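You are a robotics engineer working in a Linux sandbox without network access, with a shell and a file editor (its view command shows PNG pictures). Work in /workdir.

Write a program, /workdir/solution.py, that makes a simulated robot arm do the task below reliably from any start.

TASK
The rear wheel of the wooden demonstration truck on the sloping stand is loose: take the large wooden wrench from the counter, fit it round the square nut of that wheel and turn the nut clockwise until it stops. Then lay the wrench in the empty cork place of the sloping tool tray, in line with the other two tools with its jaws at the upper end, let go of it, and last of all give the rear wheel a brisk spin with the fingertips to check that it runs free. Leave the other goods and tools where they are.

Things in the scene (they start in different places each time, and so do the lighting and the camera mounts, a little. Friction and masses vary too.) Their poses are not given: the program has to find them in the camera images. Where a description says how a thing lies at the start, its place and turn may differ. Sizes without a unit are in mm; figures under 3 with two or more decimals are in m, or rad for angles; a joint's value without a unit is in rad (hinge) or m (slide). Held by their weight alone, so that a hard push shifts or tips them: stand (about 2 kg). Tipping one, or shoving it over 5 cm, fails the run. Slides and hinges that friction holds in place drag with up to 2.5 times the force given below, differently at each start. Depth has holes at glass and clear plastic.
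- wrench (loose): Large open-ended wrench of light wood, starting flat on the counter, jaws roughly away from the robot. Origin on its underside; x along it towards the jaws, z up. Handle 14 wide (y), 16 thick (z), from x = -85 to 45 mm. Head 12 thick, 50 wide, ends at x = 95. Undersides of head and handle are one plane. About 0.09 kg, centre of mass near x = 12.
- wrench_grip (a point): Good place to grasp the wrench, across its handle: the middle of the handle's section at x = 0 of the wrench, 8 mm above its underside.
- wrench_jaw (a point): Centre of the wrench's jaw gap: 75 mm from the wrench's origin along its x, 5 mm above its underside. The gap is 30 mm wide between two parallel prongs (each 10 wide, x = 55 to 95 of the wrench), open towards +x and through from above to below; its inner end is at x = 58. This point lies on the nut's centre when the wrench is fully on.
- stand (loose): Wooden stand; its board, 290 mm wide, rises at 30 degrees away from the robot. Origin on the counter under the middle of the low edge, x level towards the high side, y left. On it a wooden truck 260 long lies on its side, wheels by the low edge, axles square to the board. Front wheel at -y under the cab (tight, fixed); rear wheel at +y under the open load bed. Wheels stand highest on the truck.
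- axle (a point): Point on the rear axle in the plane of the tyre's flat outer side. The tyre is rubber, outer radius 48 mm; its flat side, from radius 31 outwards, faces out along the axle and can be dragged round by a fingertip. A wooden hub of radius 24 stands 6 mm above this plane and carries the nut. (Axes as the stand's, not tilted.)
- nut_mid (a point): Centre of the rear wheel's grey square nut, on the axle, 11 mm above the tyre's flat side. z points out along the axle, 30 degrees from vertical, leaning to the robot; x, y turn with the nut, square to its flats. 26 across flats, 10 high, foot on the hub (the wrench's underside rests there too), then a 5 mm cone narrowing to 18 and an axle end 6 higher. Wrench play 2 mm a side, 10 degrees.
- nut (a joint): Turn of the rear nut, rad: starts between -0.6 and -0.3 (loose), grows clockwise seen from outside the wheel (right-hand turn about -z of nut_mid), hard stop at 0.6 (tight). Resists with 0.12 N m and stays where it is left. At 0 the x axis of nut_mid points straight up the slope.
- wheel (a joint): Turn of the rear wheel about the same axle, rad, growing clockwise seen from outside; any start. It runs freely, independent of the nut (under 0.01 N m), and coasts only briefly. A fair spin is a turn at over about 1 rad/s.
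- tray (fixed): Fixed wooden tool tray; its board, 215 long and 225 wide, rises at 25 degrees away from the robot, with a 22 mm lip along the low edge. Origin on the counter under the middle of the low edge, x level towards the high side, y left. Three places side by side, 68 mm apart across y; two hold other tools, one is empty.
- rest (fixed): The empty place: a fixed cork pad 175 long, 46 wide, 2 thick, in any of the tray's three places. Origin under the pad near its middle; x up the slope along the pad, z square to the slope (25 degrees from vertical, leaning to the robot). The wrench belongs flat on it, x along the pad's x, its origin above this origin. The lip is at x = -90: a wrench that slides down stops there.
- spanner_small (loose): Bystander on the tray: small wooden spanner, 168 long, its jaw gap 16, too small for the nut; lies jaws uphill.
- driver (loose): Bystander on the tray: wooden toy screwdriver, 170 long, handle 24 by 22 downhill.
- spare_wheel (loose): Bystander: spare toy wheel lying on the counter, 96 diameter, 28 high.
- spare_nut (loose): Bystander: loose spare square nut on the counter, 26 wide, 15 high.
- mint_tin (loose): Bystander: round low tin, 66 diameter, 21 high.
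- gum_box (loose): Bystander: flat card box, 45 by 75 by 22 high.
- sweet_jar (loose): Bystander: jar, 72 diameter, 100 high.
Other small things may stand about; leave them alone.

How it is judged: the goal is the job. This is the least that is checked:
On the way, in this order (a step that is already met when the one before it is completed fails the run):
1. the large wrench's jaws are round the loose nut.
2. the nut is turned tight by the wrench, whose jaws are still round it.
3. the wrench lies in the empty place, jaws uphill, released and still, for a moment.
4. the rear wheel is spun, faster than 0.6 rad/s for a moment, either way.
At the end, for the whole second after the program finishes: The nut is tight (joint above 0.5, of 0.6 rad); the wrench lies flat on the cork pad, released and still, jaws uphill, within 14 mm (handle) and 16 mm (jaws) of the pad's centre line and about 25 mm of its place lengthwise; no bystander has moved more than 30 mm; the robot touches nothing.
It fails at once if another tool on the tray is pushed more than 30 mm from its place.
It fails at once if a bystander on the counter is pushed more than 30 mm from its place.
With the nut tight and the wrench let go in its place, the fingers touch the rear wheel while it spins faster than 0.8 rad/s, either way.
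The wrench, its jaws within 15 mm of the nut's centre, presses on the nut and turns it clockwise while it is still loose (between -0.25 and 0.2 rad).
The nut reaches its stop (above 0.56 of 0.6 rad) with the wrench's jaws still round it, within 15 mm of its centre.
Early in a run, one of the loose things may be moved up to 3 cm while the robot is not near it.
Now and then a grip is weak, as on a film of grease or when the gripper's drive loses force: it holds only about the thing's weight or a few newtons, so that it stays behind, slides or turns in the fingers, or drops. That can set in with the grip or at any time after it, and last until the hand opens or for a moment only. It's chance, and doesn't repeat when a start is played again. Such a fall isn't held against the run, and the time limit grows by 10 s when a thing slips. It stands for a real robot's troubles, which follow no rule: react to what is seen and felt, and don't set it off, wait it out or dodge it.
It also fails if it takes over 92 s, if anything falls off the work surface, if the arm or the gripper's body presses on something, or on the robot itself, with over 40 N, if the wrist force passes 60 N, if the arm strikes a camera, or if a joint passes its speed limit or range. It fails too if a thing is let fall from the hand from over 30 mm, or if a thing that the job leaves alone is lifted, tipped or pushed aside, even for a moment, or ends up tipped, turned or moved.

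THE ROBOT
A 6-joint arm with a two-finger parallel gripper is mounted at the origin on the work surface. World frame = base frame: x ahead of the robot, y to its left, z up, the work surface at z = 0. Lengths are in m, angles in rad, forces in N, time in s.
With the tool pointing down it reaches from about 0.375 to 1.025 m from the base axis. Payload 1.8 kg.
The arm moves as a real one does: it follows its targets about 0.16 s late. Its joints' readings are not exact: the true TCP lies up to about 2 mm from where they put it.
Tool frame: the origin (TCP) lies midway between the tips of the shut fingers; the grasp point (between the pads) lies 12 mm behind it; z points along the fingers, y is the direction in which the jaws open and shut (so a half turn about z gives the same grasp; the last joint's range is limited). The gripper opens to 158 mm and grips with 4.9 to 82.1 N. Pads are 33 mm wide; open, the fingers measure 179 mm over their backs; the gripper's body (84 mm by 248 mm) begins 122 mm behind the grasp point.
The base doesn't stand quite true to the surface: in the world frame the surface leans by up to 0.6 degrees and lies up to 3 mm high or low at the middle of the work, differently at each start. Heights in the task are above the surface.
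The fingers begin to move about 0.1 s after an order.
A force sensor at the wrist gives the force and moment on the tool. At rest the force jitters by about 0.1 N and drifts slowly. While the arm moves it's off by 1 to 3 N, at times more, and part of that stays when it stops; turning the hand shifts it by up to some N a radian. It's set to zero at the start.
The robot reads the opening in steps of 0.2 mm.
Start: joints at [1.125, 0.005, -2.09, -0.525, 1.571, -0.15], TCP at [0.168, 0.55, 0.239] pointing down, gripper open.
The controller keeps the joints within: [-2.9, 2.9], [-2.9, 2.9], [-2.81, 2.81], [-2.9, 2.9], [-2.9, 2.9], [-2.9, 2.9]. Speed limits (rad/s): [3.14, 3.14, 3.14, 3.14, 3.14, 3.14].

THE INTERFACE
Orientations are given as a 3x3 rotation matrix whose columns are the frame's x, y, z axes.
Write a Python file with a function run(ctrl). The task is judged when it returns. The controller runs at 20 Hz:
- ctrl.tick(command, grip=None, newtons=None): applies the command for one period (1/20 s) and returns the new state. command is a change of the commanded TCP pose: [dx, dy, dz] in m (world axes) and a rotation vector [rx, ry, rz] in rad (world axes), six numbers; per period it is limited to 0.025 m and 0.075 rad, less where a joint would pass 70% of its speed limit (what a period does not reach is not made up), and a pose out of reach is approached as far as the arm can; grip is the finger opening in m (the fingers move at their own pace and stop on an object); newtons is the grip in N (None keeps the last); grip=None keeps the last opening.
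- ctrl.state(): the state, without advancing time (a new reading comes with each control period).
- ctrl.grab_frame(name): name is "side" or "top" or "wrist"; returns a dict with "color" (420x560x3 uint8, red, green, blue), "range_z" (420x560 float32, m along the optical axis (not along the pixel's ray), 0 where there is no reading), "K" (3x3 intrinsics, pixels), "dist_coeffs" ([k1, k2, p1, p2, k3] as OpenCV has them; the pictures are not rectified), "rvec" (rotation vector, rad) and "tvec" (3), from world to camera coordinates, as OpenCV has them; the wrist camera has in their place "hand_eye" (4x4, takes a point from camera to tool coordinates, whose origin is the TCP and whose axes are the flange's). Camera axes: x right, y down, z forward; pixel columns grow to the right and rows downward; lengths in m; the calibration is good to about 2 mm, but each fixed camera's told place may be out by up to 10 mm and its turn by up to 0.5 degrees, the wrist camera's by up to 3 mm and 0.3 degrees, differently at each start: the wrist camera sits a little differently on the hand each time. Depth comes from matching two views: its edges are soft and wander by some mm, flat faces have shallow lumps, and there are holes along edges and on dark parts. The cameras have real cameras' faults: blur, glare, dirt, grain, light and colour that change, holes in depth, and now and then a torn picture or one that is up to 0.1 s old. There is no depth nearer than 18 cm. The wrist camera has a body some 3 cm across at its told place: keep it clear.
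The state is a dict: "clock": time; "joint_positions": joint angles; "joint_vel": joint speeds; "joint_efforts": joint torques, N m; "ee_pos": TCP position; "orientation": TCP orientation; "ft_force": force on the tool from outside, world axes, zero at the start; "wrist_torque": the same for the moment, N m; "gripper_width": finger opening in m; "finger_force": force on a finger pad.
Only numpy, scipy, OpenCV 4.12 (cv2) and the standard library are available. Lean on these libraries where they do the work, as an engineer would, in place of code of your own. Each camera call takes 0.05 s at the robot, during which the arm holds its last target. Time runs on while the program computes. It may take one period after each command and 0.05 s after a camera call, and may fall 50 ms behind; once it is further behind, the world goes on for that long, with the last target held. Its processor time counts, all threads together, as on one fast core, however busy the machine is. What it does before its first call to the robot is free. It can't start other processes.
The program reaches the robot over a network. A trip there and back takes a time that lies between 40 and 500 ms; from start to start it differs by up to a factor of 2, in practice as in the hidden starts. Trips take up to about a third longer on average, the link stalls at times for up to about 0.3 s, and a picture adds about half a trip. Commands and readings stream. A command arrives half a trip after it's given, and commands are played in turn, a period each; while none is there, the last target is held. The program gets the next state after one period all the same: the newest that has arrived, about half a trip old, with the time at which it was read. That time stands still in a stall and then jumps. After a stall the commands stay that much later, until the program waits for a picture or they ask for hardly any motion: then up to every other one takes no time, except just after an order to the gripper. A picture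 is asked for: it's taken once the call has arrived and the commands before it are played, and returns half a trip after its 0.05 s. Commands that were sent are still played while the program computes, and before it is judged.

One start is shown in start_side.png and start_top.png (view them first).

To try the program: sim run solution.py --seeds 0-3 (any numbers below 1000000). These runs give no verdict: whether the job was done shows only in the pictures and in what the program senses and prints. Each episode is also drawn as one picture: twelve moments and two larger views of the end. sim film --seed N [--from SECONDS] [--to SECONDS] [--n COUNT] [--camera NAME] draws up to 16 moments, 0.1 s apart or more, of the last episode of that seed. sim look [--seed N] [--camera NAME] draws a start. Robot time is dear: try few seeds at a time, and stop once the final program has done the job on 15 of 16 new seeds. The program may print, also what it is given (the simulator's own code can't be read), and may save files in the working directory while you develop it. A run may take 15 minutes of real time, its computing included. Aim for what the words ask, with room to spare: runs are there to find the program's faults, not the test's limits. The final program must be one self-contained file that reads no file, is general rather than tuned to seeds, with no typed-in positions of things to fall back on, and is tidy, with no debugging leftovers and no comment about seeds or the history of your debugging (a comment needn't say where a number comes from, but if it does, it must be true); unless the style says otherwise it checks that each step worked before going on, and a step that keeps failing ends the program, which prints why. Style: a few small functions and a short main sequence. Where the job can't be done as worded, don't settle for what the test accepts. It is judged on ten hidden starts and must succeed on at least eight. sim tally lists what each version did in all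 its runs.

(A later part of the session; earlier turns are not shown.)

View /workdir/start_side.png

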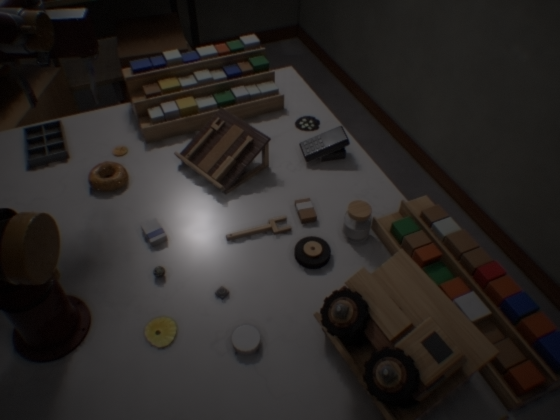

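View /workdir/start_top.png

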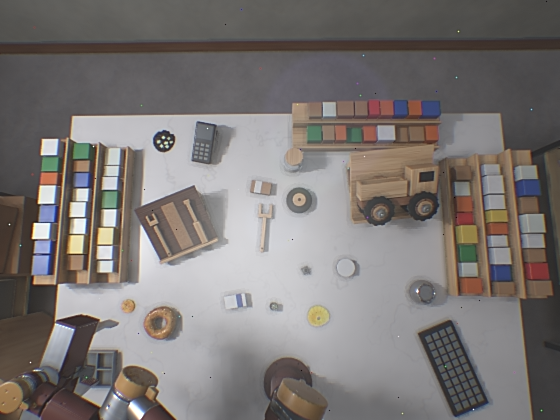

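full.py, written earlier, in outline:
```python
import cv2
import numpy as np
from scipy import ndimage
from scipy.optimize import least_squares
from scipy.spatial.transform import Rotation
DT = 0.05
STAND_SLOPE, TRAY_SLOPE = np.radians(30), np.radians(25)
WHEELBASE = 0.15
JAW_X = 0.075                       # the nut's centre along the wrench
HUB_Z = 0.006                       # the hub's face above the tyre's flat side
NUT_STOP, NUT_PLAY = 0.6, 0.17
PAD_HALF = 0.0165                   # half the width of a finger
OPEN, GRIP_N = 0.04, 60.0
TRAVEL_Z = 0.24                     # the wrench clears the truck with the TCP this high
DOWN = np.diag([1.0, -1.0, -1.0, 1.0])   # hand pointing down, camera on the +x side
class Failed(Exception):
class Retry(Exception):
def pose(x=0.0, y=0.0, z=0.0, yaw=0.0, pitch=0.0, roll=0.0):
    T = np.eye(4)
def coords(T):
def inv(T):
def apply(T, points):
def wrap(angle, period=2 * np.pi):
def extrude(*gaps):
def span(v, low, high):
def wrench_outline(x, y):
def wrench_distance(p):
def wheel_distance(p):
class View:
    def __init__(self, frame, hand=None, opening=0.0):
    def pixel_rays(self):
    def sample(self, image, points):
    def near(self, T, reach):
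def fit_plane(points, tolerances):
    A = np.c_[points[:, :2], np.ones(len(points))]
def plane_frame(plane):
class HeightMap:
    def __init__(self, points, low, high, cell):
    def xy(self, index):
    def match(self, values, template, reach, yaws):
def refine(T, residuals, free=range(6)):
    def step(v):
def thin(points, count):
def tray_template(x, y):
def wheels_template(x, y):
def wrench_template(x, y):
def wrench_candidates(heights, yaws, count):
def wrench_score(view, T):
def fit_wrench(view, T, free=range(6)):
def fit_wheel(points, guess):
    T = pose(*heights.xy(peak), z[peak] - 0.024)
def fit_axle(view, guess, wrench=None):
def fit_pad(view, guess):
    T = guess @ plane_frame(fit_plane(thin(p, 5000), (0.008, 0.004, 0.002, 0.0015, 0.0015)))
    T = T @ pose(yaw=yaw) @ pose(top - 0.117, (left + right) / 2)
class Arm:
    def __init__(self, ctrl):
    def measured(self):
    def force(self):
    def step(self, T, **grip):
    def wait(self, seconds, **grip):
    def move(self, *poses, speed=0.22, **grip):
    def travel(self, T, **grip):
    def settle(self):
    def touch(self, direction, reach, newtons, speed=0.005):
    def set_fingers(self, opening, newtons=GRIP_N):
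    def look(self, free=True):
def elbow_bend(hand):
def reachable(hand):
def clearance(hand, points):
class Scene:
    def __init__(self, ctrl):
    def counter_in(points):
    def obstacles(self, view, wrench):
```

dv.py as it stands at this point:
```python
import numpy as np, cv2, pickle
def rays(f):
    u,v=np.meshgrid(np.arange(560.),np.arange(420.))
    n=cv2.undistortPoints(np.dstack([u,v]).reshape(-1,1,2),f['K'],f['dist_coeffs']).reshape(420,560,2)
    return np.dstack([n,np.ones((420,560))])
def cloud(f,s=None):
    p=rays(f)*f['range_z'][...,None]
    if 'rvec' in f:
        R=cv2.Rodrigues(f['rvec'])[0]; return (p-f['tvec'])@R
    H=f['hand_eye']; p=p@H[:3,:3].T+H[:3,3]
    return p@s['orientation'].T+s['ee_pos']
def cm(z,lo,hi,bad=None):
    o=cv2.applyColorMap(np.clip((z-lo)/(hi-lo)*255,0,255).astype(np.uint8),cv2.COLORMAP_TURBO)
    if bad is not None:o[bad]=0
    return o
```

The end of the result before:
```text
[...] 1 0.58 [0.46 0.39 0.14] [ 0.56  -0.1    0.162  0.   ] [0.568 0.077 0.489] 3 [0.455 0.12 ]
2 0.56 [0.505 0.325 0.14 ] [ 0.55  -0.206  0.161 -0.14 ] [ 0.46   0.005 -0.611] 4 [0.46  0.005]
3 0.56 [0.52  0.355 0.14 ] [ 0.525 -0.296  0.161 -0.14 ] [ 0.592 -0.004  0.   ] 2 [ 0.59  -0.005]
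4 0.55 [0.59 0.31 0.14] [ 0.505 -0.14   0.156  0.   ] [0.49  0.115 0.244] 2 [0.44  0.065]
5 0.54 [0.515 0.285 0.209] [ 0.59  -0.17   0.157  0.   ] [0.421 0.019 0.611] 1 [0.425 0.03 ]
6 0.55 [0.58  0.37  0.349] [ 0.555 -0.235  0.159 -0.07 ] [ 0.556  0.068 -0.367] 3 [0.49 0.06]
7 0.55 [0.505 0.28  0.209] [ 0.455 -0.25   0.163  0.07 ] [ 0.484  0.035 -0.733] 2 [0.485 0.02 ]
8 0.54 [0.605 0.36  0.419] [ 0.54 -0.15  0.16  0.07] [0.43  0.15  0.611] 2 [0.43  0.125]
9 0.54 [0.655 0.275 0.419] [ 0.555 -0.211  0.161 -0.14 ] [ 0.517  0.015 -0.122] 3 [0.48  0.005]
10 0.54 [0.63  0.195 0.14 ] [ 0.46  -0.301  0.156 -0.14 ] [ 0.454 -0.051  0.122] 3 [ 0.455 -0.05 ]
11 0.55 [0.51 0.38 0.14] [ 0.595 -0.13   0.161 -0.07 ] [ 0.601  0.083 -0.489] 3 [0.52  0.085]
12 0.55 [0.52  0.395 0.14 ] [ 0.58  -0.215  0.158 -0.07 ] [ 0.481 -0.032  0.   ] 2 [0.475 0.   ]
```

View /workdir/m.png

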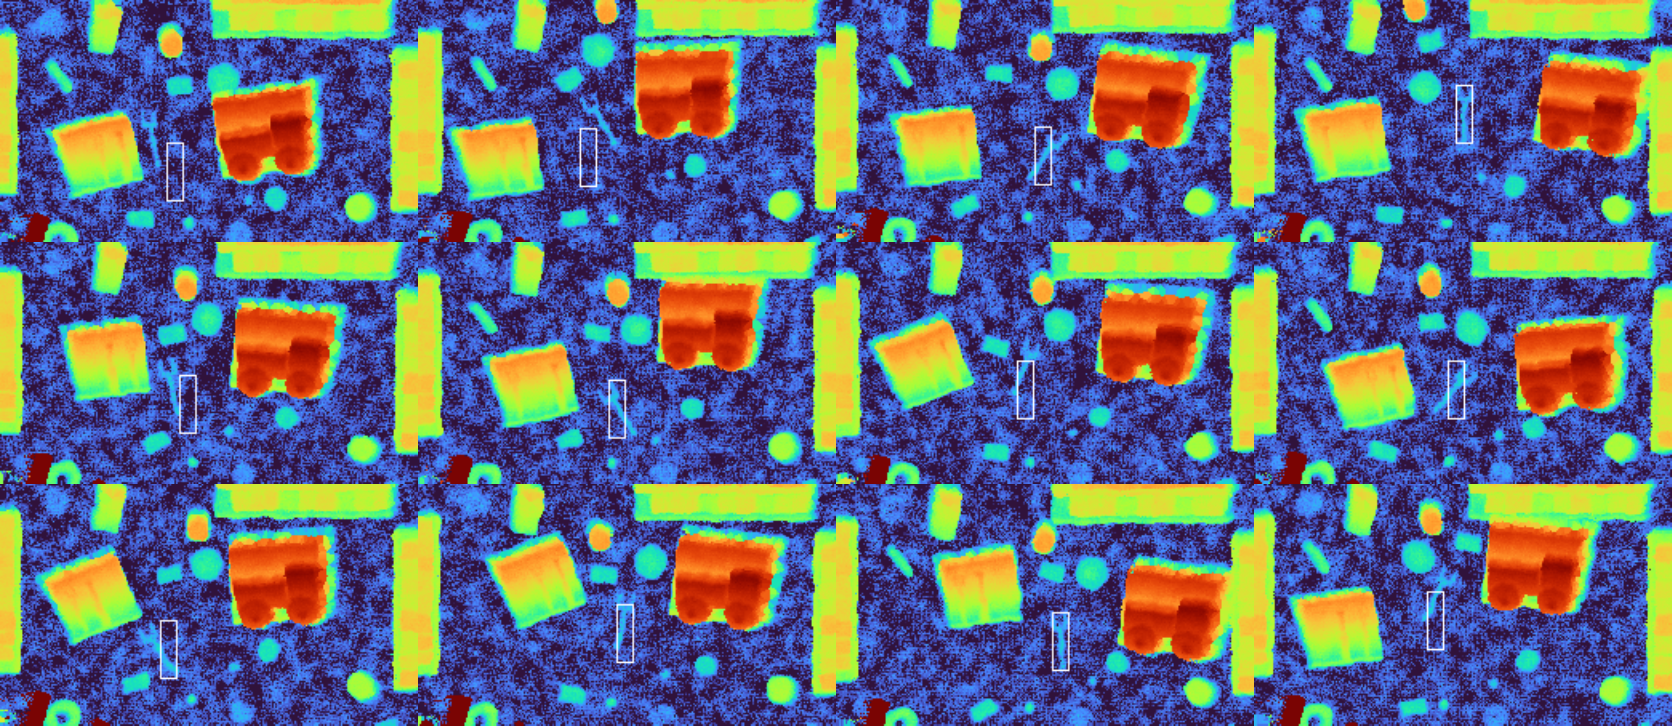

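```bash
cd /workdir; sim run dev.py --seeds 4
```

```text
seed 4: stopped at 65.93 s: the force at the wrist passed 60 N (65.93 s, 1.73 s of it while the program computed)
  peaks (forces smoothed over 0.04 s; joint_speed as a share of its limit): {'wrist_N': 61.12, 'joint_speed': 0.36}
  printed:
    [14.0] DBG nut [ 0.5289 -0.2923  0.1494 -0.1322 -0.5143  0.0021] -0.383 0.0125 [-0.0085  0.0001 -0.0101 -0.     -0.2538 -0.    ]
    [17.0] 17.0 s: the wrench has moved in the fingers
    [31.9] DBG nut [ 0.5293 -0.2916  0.1495 -0.1288 -0.5138  0.0014] -0.377 0.0008 [-0.0083  0.0002 -0.0101  0.     -0.2582 -0.    ]
    [34.9] 34.9 s: the wrench has moved in the fingers
    [49.9] DBG nut [ 0.5295 -0.292   0.1491 -0.1291 -0.5143  0.0012] -0.363 0.0007 [-0.0082  0.0004 -0.0101  0.     -0.2549  0.    ]
    [58.5] DBG axle [[0.8634053215358062, 0.12814525845936428, -0.4879652072412887, 0.5295302863846028], [-0.11208916592316664, 0.991754838343877, 0.06211569450758263, -0.29204897310274813], [0.49190168695207787, 0.0010645918904619287, 0.8706501002227053, 0.14907785623212005], [0.0, 0.0, 0.0, 1.0]]
    [60.9] DBG nut [ 0.5357 -0.2928  0.1506 -0.1369 -0.5182  0.    ] 0.54 0.0064 [-0.0083  0.0002 -0.0101  0.     -0.2552 -0.    ]
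    r17384557 maxq [1.12 0.53 2.57 1.39 1.94 1.18]
seed 4 drawn, picture: /workdir/pics/film_15_4.png
1 run
```

```bash
cd /workdir; cat > an.py <<'E'
from full import *
import pickle,sys,glob,os
from dv import cm
np.set_printoptions(suppress=True,linewidth=200,precision=3)
def load(n): return pickle.load(open(f'data/{n}.pkl','rb'))
def H(s):
    T=np.eye(4);T[:3,:3]=s['orientation'];T[:3,3]=s['ee_pos'];return T
def V(p):
    return View(p[1],H(p[2]),p[2]['gripper_width']) if p[0]=='wrist' else View(p[1])
def sheet(pics,idx=None,depth=False,cols=4,crop=(slice(0,340),slice(70,490))):
    ims=[]
    for i,p in enumerate(pics):
        if idx is not None and i not in idx:continue
        a=(255*(p[1]['color'][...,::-1]/255)**.7).astype(np.uint8)[crop].copy();cv2.putText(a,'%d t%.1f'%(i,p[2]['clock']),(3,15),0,.55,(0,255,255),2);ims.append(a)
        if depth:z=p[1]['range_z'][crop];ims.append(cm(z,.17,.3,z==0))
    while len(ims)%cols:ims.append(ims[0]*0)
    cv2.imwrite('m.png',np.vstack([np.hstack(ims[i:i+cols]) for i in range(0,len(ims),cols)]))
def dump(log,a,b,k=2,A=None):
    for c,kw,s in log[::k]:
        if a<s['clock']<b:
            T=H(s)
            if A is None:print('%.2f'%s['clock'],s['ee_pos']*1e3,s['ft_force'].round(1),s['wrist_torque'],round(s['finger_force'],1),round(s['gripper_width']*1e3,1))
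            else:
                R=A[:3,:3].T;r=T[:3,3]-A[:3,3];yaw=coords(inv(A)@T@DOWN)[3]
                print('%.2f'%s['clock'],'a=%.3f'%-yaw,(pose(yaw=-yaw)[:3,:3]@R@s['ft_force']).round(1),(pose(yaw=-yaw)[:3,:3]@R@s['wrist_torque']).round(2),'tau %.2f'%(R@(s['wrist_torque']+np.cross(r,s['ft_force'])))[2],round(s['finger_force'],1),round(s['gripper_width']*1e3,1))
if __name__=='__main__': sheet(load(sys.argv[1])[0])
E
python3 -c "
from an import *
pics,log,out=load('r17384557');print([(i,p[2]['clock']) for i,p in enumerate(pics)])
sheet(pics,[2,3,4,5,6,len(pics)-3,len(pics)-2,len(pics)-1],True)
A=np.array(eval([o for _,o in out if 'axle' in o][0][9:]))
dump(log,14,17.5,3,A);dump(log,50,61,3,A);dump(log,64.5,67)"
```

View /workdir/m.png

```text
[(0, 0.175), (1, 3.075), (2, 6.175), (3, 7.8917), (4, 10.4), (5, 13.9083), (6, 16.3333), (7, 17.0), (8, 24.1), (9, 25.8), (10, 28.3167), (11, 31.775), (12, 34.3), (13, 34.9167), (14, 42.225), (15, 43.9083), (16, 46.4333), (17, 49.8083), (18, 52.175), (19, 60.8167), (20, 65.0)]
14.06 a=-0.439 [-0.7  1.6 -1.4] [ 0.4   0.45 -0.09] tau -0.25 60.0 13.7
14.20 a=-0.439 [-0.8  1.2 -1.2] [ 0.41  0.48 -0.1 ] tau -0.23 60.0 13.7
14.36 a=-0.427 [-2.2  0.6 -0.2] [ 0.32  0.61 -0.08] tau -0.15 60.0 13.7
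14.49 a=-0.411 [-1.3 -0.1 -0.1] [ 0.34  0.53 -0.09] tau -0.08 60.0 13.7
14.64 a=-0.392 [-0.6  1.5 -1.6] [ 0.36  0.44 -0.08] tau -0.20 60.0 13.7
14.81 a=-0.380 [-0.3  0.8 -1. ] [ 0.34  0.41 -0.09] tau -0.14 60.0 13.7
14.96 a=-0.378 [-0.8  1.6 -1.8] [ 0.33  0.45 -0.08] tau -0.20 60.0 13.7
15.11 a=-0.378 [-0.8  1.6 -1.6] [ 0.34  0.47 -0.09] tau -0.20 60.0 13.7
15.26 a=-0.378 [-0.4  1.1 -1.1] [ 0.33  0.44 -0.09] tau -0.17 60.0 13.7
15.41 a=-0.378 [-0.7  1.1 -1.2] [ 0.34  0.46 -0.08] tau -0.16 60.0 13.7
15.56 a=-0.378 [-0.9  1.2 -1.4] [ 0.34  0.47 -0.1 ] tau -0.18 60.0 13.7
15.70 a=-0.378 [-0.8  1.2 -1.2] [ 0.34  0.44 -0.08] tau -0.16 60.0 13.7
15.84 a=-0.378 [-1.4  2.6  2.7] [ 0.5   0.56 -0.1 ] tau -0.27 60.0 13.7
15.98 a=-0.378 [-1.1  2.3  5.8] [ 0.55  0.72 -0.1 ] tau -0.26 60.0 13.7
16.43 a=-0.378 [-1.4  2.7  7.9] [ 0.64  0.83 -0.11] tau -0.29 60.0 13.7
16.57 a=-0.378 [-1.3  2.6  7.9] [ 0.64  0.82 -0.08] tau -0.26 60.0 13.7
16.71 a=-0.378 [-1.3  2.8  8. ] [ 0.66  0.82 -0.1 ] tau -0.29 60.0 13.7
17.16 a=-0.378 [-1.4  2.8  8. ] [ 0.63  0.82 -0.11] tau -0.30 60.0 13.7
17.31 a=-0.378 [-1.3  2.3  4.9] [ 0.5   0.68 -0.09] tau -0.25 60.0 13.7
17.46 a=-0.377 [-1.6  0.9 -2.7] [ 0.43  0.53 -0.1 ] tau -0.16 60.0 13.7
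50.15 a=-0.378 [-0.6  1.3 -1.4] [ 0.36  0.43 -0.08] tau -0.21 60.0 13.7
50.30 a=-0.368 [-1.8  3.2 -1.8] [ 0.51  0.49 -0.13] tau -0.44 60.0 13.7
50.45 a=-0.364 [-0.   1.  -1.5] [ 0.31  0.37 -0.09] tau -0.17 60.0 13.7
50.59 a=-0.362 [ 0.2  1.3 -1.5] [ 0.33  0.35 -0.1 ] tau -0.19 60.0 13.7
50.75 a=-0.361 [-0.5  0.9 -2.2] [ 0.32  0.4  -0.08] tau -0.14 60.0 13.7
50.89 a=-0.361 [-0.6  1.5 -2. ] [ 0.33  0.47 -0.09] tau -0.19 60.0 13.7
51.05 a=-0.361 [-0.3  1.2 -1.3] [ 0.31  0.46 -0.09] tau -0.17 60.0 13.7
51.19 a=-0.361 [-0.4  1.6 -1.6] [ 0.33  0.46 -0.07] tau -0.19 60.0 13.7
51.35 a=-0.361 [-0.6  1.5 -1.3] [ 0.31  0.47 -0.08] tau -0.18 60.0 13.7
51.49 a=-0.361 [-0.5  1.2 -1.3] [ 0.25  0.44 -0.08] tau -0.16 60.0 13.7
51.64 a=-0.361 [-1.3  2.4  7.9] [ 0.47  0.8  -0.09] tau -0.25 60.0 13.7
51.78 a=-0.362 [0.  2.1 9.5] [ 0.49  0.5  -0.08] tau -0.22 60.0 13.7
51.95 a=-0.362 [0.2 2.5 9.9] [ 0.54  0.52 -0.09] tau -0.25 60.0 13.7
52.37 a=-0.362 [-0.1  2.3  9.9] [ 0.54  0.52 -0.09] tau -0.24 60.0 13.7
52.52 a=-0.341 [ 0.3  2.5 10.4] [ 0.62  0.42 -0.09] tau -0.25 60.0 13.7
52.67 a=-0.302 [ 1.1  3.1 12.6] [ 0.75  0.23 -0.06] tau -0.26 60.0 13.7
52.83 a=-0.250 [ 1.2  2.9 11.4] [ 0.54  0.25 -0.02] tau -0.20 60.0 13.7
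52.98 a=-0.199 [ 0.6  3.1 11.2] [ 0.46  0.38 -0.  ] tau -0.21 60.0 13.7
53.12 a=-0.148 [ 0.4  2.5 10.6] [0.2  0.37 0.12] tau -0.04 60.0 13.7
53.27 a=-0.097 [ 0.5  1.6 10.3] [0.05 0.42 0.16] tau 0.05 60.0 13.7
53.42 a=-0.045 [0.  1.3 9.8] [-0.13  0.4   0.17] tau 0.08 60.0 13.7
53.58 a=0.004 [0.3 0.5 9.9] [-0.32  0.42  0.18] tau 0.15 60.0 13.7
53.72 a=0.050 [0.3 0.3 9.2] [-0.49  0.35  0.17] tau 0.15 60.0 13.7
53.88 a=0.104 [0.2 0.9 9.7] [-0.38  0.36  0.18] tau 0.12 60.0 13.7
54.02 a=0.156 [ 0.4  1.1 10.2] [-0.31  0.39  0.22] tau 0.14 60.0 13.7
54.16 a=0.202 [-0.4  1.6 10.3] [-0.27  0.43  0.22] tau 0.12 60.0 13.7
54.32 a=0.257 [-0.1  2.1 10.4] [-0.22  0.47  0.23] tau 0.09 60.0 13.7
54.48 a=0.312 [-0.4  2.7 11.3] [-0.16  0.49  0.24] tau 0.07 60.0 13.7
54.59 a=0.352 [-0.7  2.5 11.1] [-0.12  0.52  0.26] tau 0.10 60.0 13.7
54.77 a=0.413 [-1.6  3.2 12. ] [-0.1   0.55  0.28] tau 0.07 60.1 13.7
54.92 a=0.468 [-1.3  3.3 12.7] [-0.06  0.62  0.29] tau 0.08 60.1 13.7
55.08 a=0.520 [-1.2  4.  11.8] [-0.02  0.58  0.3 ] tau 0.05 60.1 13.7
55.23 a=0.572 [-1.2  3.6 10.6] [0.   0.53 0.31] tau 0.07 60.1 13.7
55.38 a=0.620 [-2.1  4.2 11.9] [0.06 0.72 0.31] tau 0.04 60.1 13.7
55.52 a=0.643 [-2.   4.2 11. ] [0.07 0.61 0.32] tau 0.05 60.1 13.7
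55.67 a=0.655 [-1.8  4.3 10.3] [0.05 0.57 0.31] tau 0.04 60.1 13.7
55.83 a=0.667 [-2.1  4.3 10.5] [0.08 0.64 0.32] tau 0.05 60.1 13.7
55.98 a=0.677 [-2.   4.5 10.7] [0.06 0.7  0.32] tau 0.03 60.1 13.7
56.11 a=0.686 [-2.5  4.7 10.5] [0.06 0.76 0.33] tau 0.03 60.1 13.7
56.27 a=0.698 [-2.9  4.4 10.2] [0.04 0.77 0.32] tau 0.04 60.1 13.7
56.30 a=0.700 [-3.   4.4 10.3] [0.06 0.8  0.33] tau 0.06 60.1 13.7
56.58 a=0.716 [-2.9  4.4 10.3] [0.05 0.83 0.34] tau 0.06 60.1 13.7
56.73 a=0.721 [-2.7  4.5 10. ] [0.06 0.83 0.36] tau 0.07 60.1 13.7
56.88 a=0.730 [-2.9  4.3  9.9] [0.03 0.83 0.34] tau 0.06 60.1 13.7
57.02 a=0.740 [-3.   4.4  9.9] [0.05 0.85 0.33] tau 0.05 60.1 13.7
57.12 a=0.747 [-3.1  4.4  9.9] [0.06 0.84 0.33] tau 0.05 60.1 13.7
57.31 a=0.760 [-2.9  4.4  9.5] [0.04 0.8  0.35] tau 0.07 60.1 13.7
57.48 a=0.772 [-2.9  4.5  9.2] [0.04 0.77 0.36] tau 0.07 60.1 13.7
57.62 a=0.782 [-3.   4.4  8.6] [0.04 0.73 0.35] tau 0.07 60.1 13.7
57.77 a=0.793 [-2.6  4.9  8.4] [0.07 0.68 0.35] tau 0.04 60.1 13.7
57.92 a=0.803 [-2.2  4.7  7.8] [0.07 0.62 0.35] tau 0.05 60.1 13.7
58.07 a=0.812 [-2.6  4.8  7.5] [0.09 0.56 0.36] tau 0.05 60.1 13.7
58.22 a=0.815 [-2.4  4.7  7.4] [0.08 0.53 0.36] tau 0.06 60.1 13.7
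58.34 a=0.816 [-2.4  4.7  7.3] [0.09 0.55 0.33] tau 0.03 60.1 13.7
58.52 a=0.816 [-2.3  4.8  7.3] [0.09 0.56 0.36] tau 0.06 60.1 13.7
58.67 a=0.816 [-2.4  4.6  7.3] [0.08 0.56 0.35] tau 0.05 60.1 13.7
58.83 a=0.803 [-2.5  4.3  8.2] [0.   0.56 0.21] tau -0.07 60.0 13.7
58.97 a=0.749 [-1.   4.6  8.4] [0.22 0.22 0.18] tau -0.12 60.0 13.7
59.11 a=0.681 [-0.3  5.5  8.1] [0.27 0.11 0.17] tau -0.19 60.0 13.7
59.26 a=0.633 [-0.4  4.6  8.5] [0.24 0.12 0.16] tau -0.14 60.0 13.7
59.42 a=0.619 [-0.5  3.4 -0. ] [0.04 0.02 0.16] tau -0.06 60.0 13.7
59.57 a=0.617 [-1.3  3.2 -2.4] [-0.05  0.33  0.18] tau -0.03 60.0 13.7
59.71 a=0.620 [-1.3  0.6 -1.4] [-0.71  0.29  0.18] tau 0.14 60.0 13.7
59.88 a=0.621 [-0.9  0.6 -1.1] [-0.58  0.31  0.15] tau 0.10 60.0 13.7
60.02 a=0.622 [-0.1  1.3 -1.9] [-0.54  0.19  0.16] tau 0.07 60.0 13.7
60.17 a=0.618 [-0.6  1.5 -1.9] [-0.56  0.22  0.14] tau 0.02 60.0 13.7
60.33 a=0.607 [-2.   1.7 -0.4] [-0.54  0.47  0.12] tau -0.04 60.0 13.7
60.48 a=0.603 [-1.5  1.  -0.7] [-0.56  0.36  0.15] tau 0.05 60.0 13.7
60.97 a=0.603 [-1.   1.1 -1.6] [-0.54  0.31  0.15] tau 0.04 60.0 13.7
64.52 [486.488 347.614 112.38 ] [ 0.5  1.3 -3.6] [-0.077  0.357  0.001] 60.0 13.7
64.62 [485.672 347.1    98.874] [-0.3  0.7 -3.6] [-0.112  0.412  0.003] 60.0 13.7
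64.72 [486.621 347.548  96.308] [ 0.   1.1 -1.9] [-0.074  0.327  0.003] 60.0 13.7
65.10 [485.748 346.828  95.313] [-0.2  1.  -1.6] [-0.07   0.346 -0.001] 60.0 13.7
65.15 [485.619 346.749  95.136] [ 0.1  1.  -1.6] [-0.074  0.353 -0.005] 60.0 13.7
65.29 [485.257 346.99   94.764] [-0.2  1.1 -1.4] [-0.059  0.368 -0.006] 60.0 13.7
65.40 [485.642 347.07   93.549] [-0.3  1.7 -1.1] [-0.096  0.325 -0.015] 60.0 13.7
65.50 [485.539 347.194  89.939] [-0.1  1.1 -1.5] [-0.062  0.35   0.003] 60.0 13.7
65.60 [485.897 347.381  85.75 ] [-3.7 -1.4  8.5] [-0.88   1.915  0.035] 60.0 13.7
65.70 [488.395 347.945  82.529] [-2.  -1.4  9.9] [-0.904  1.317  0.03 ] 60.0 13.7
65.79 [490.308 349.194  78.901] [-1.5 -0.6 10.5] [-0.8    1.133  0.087] 60.0 13.7
```

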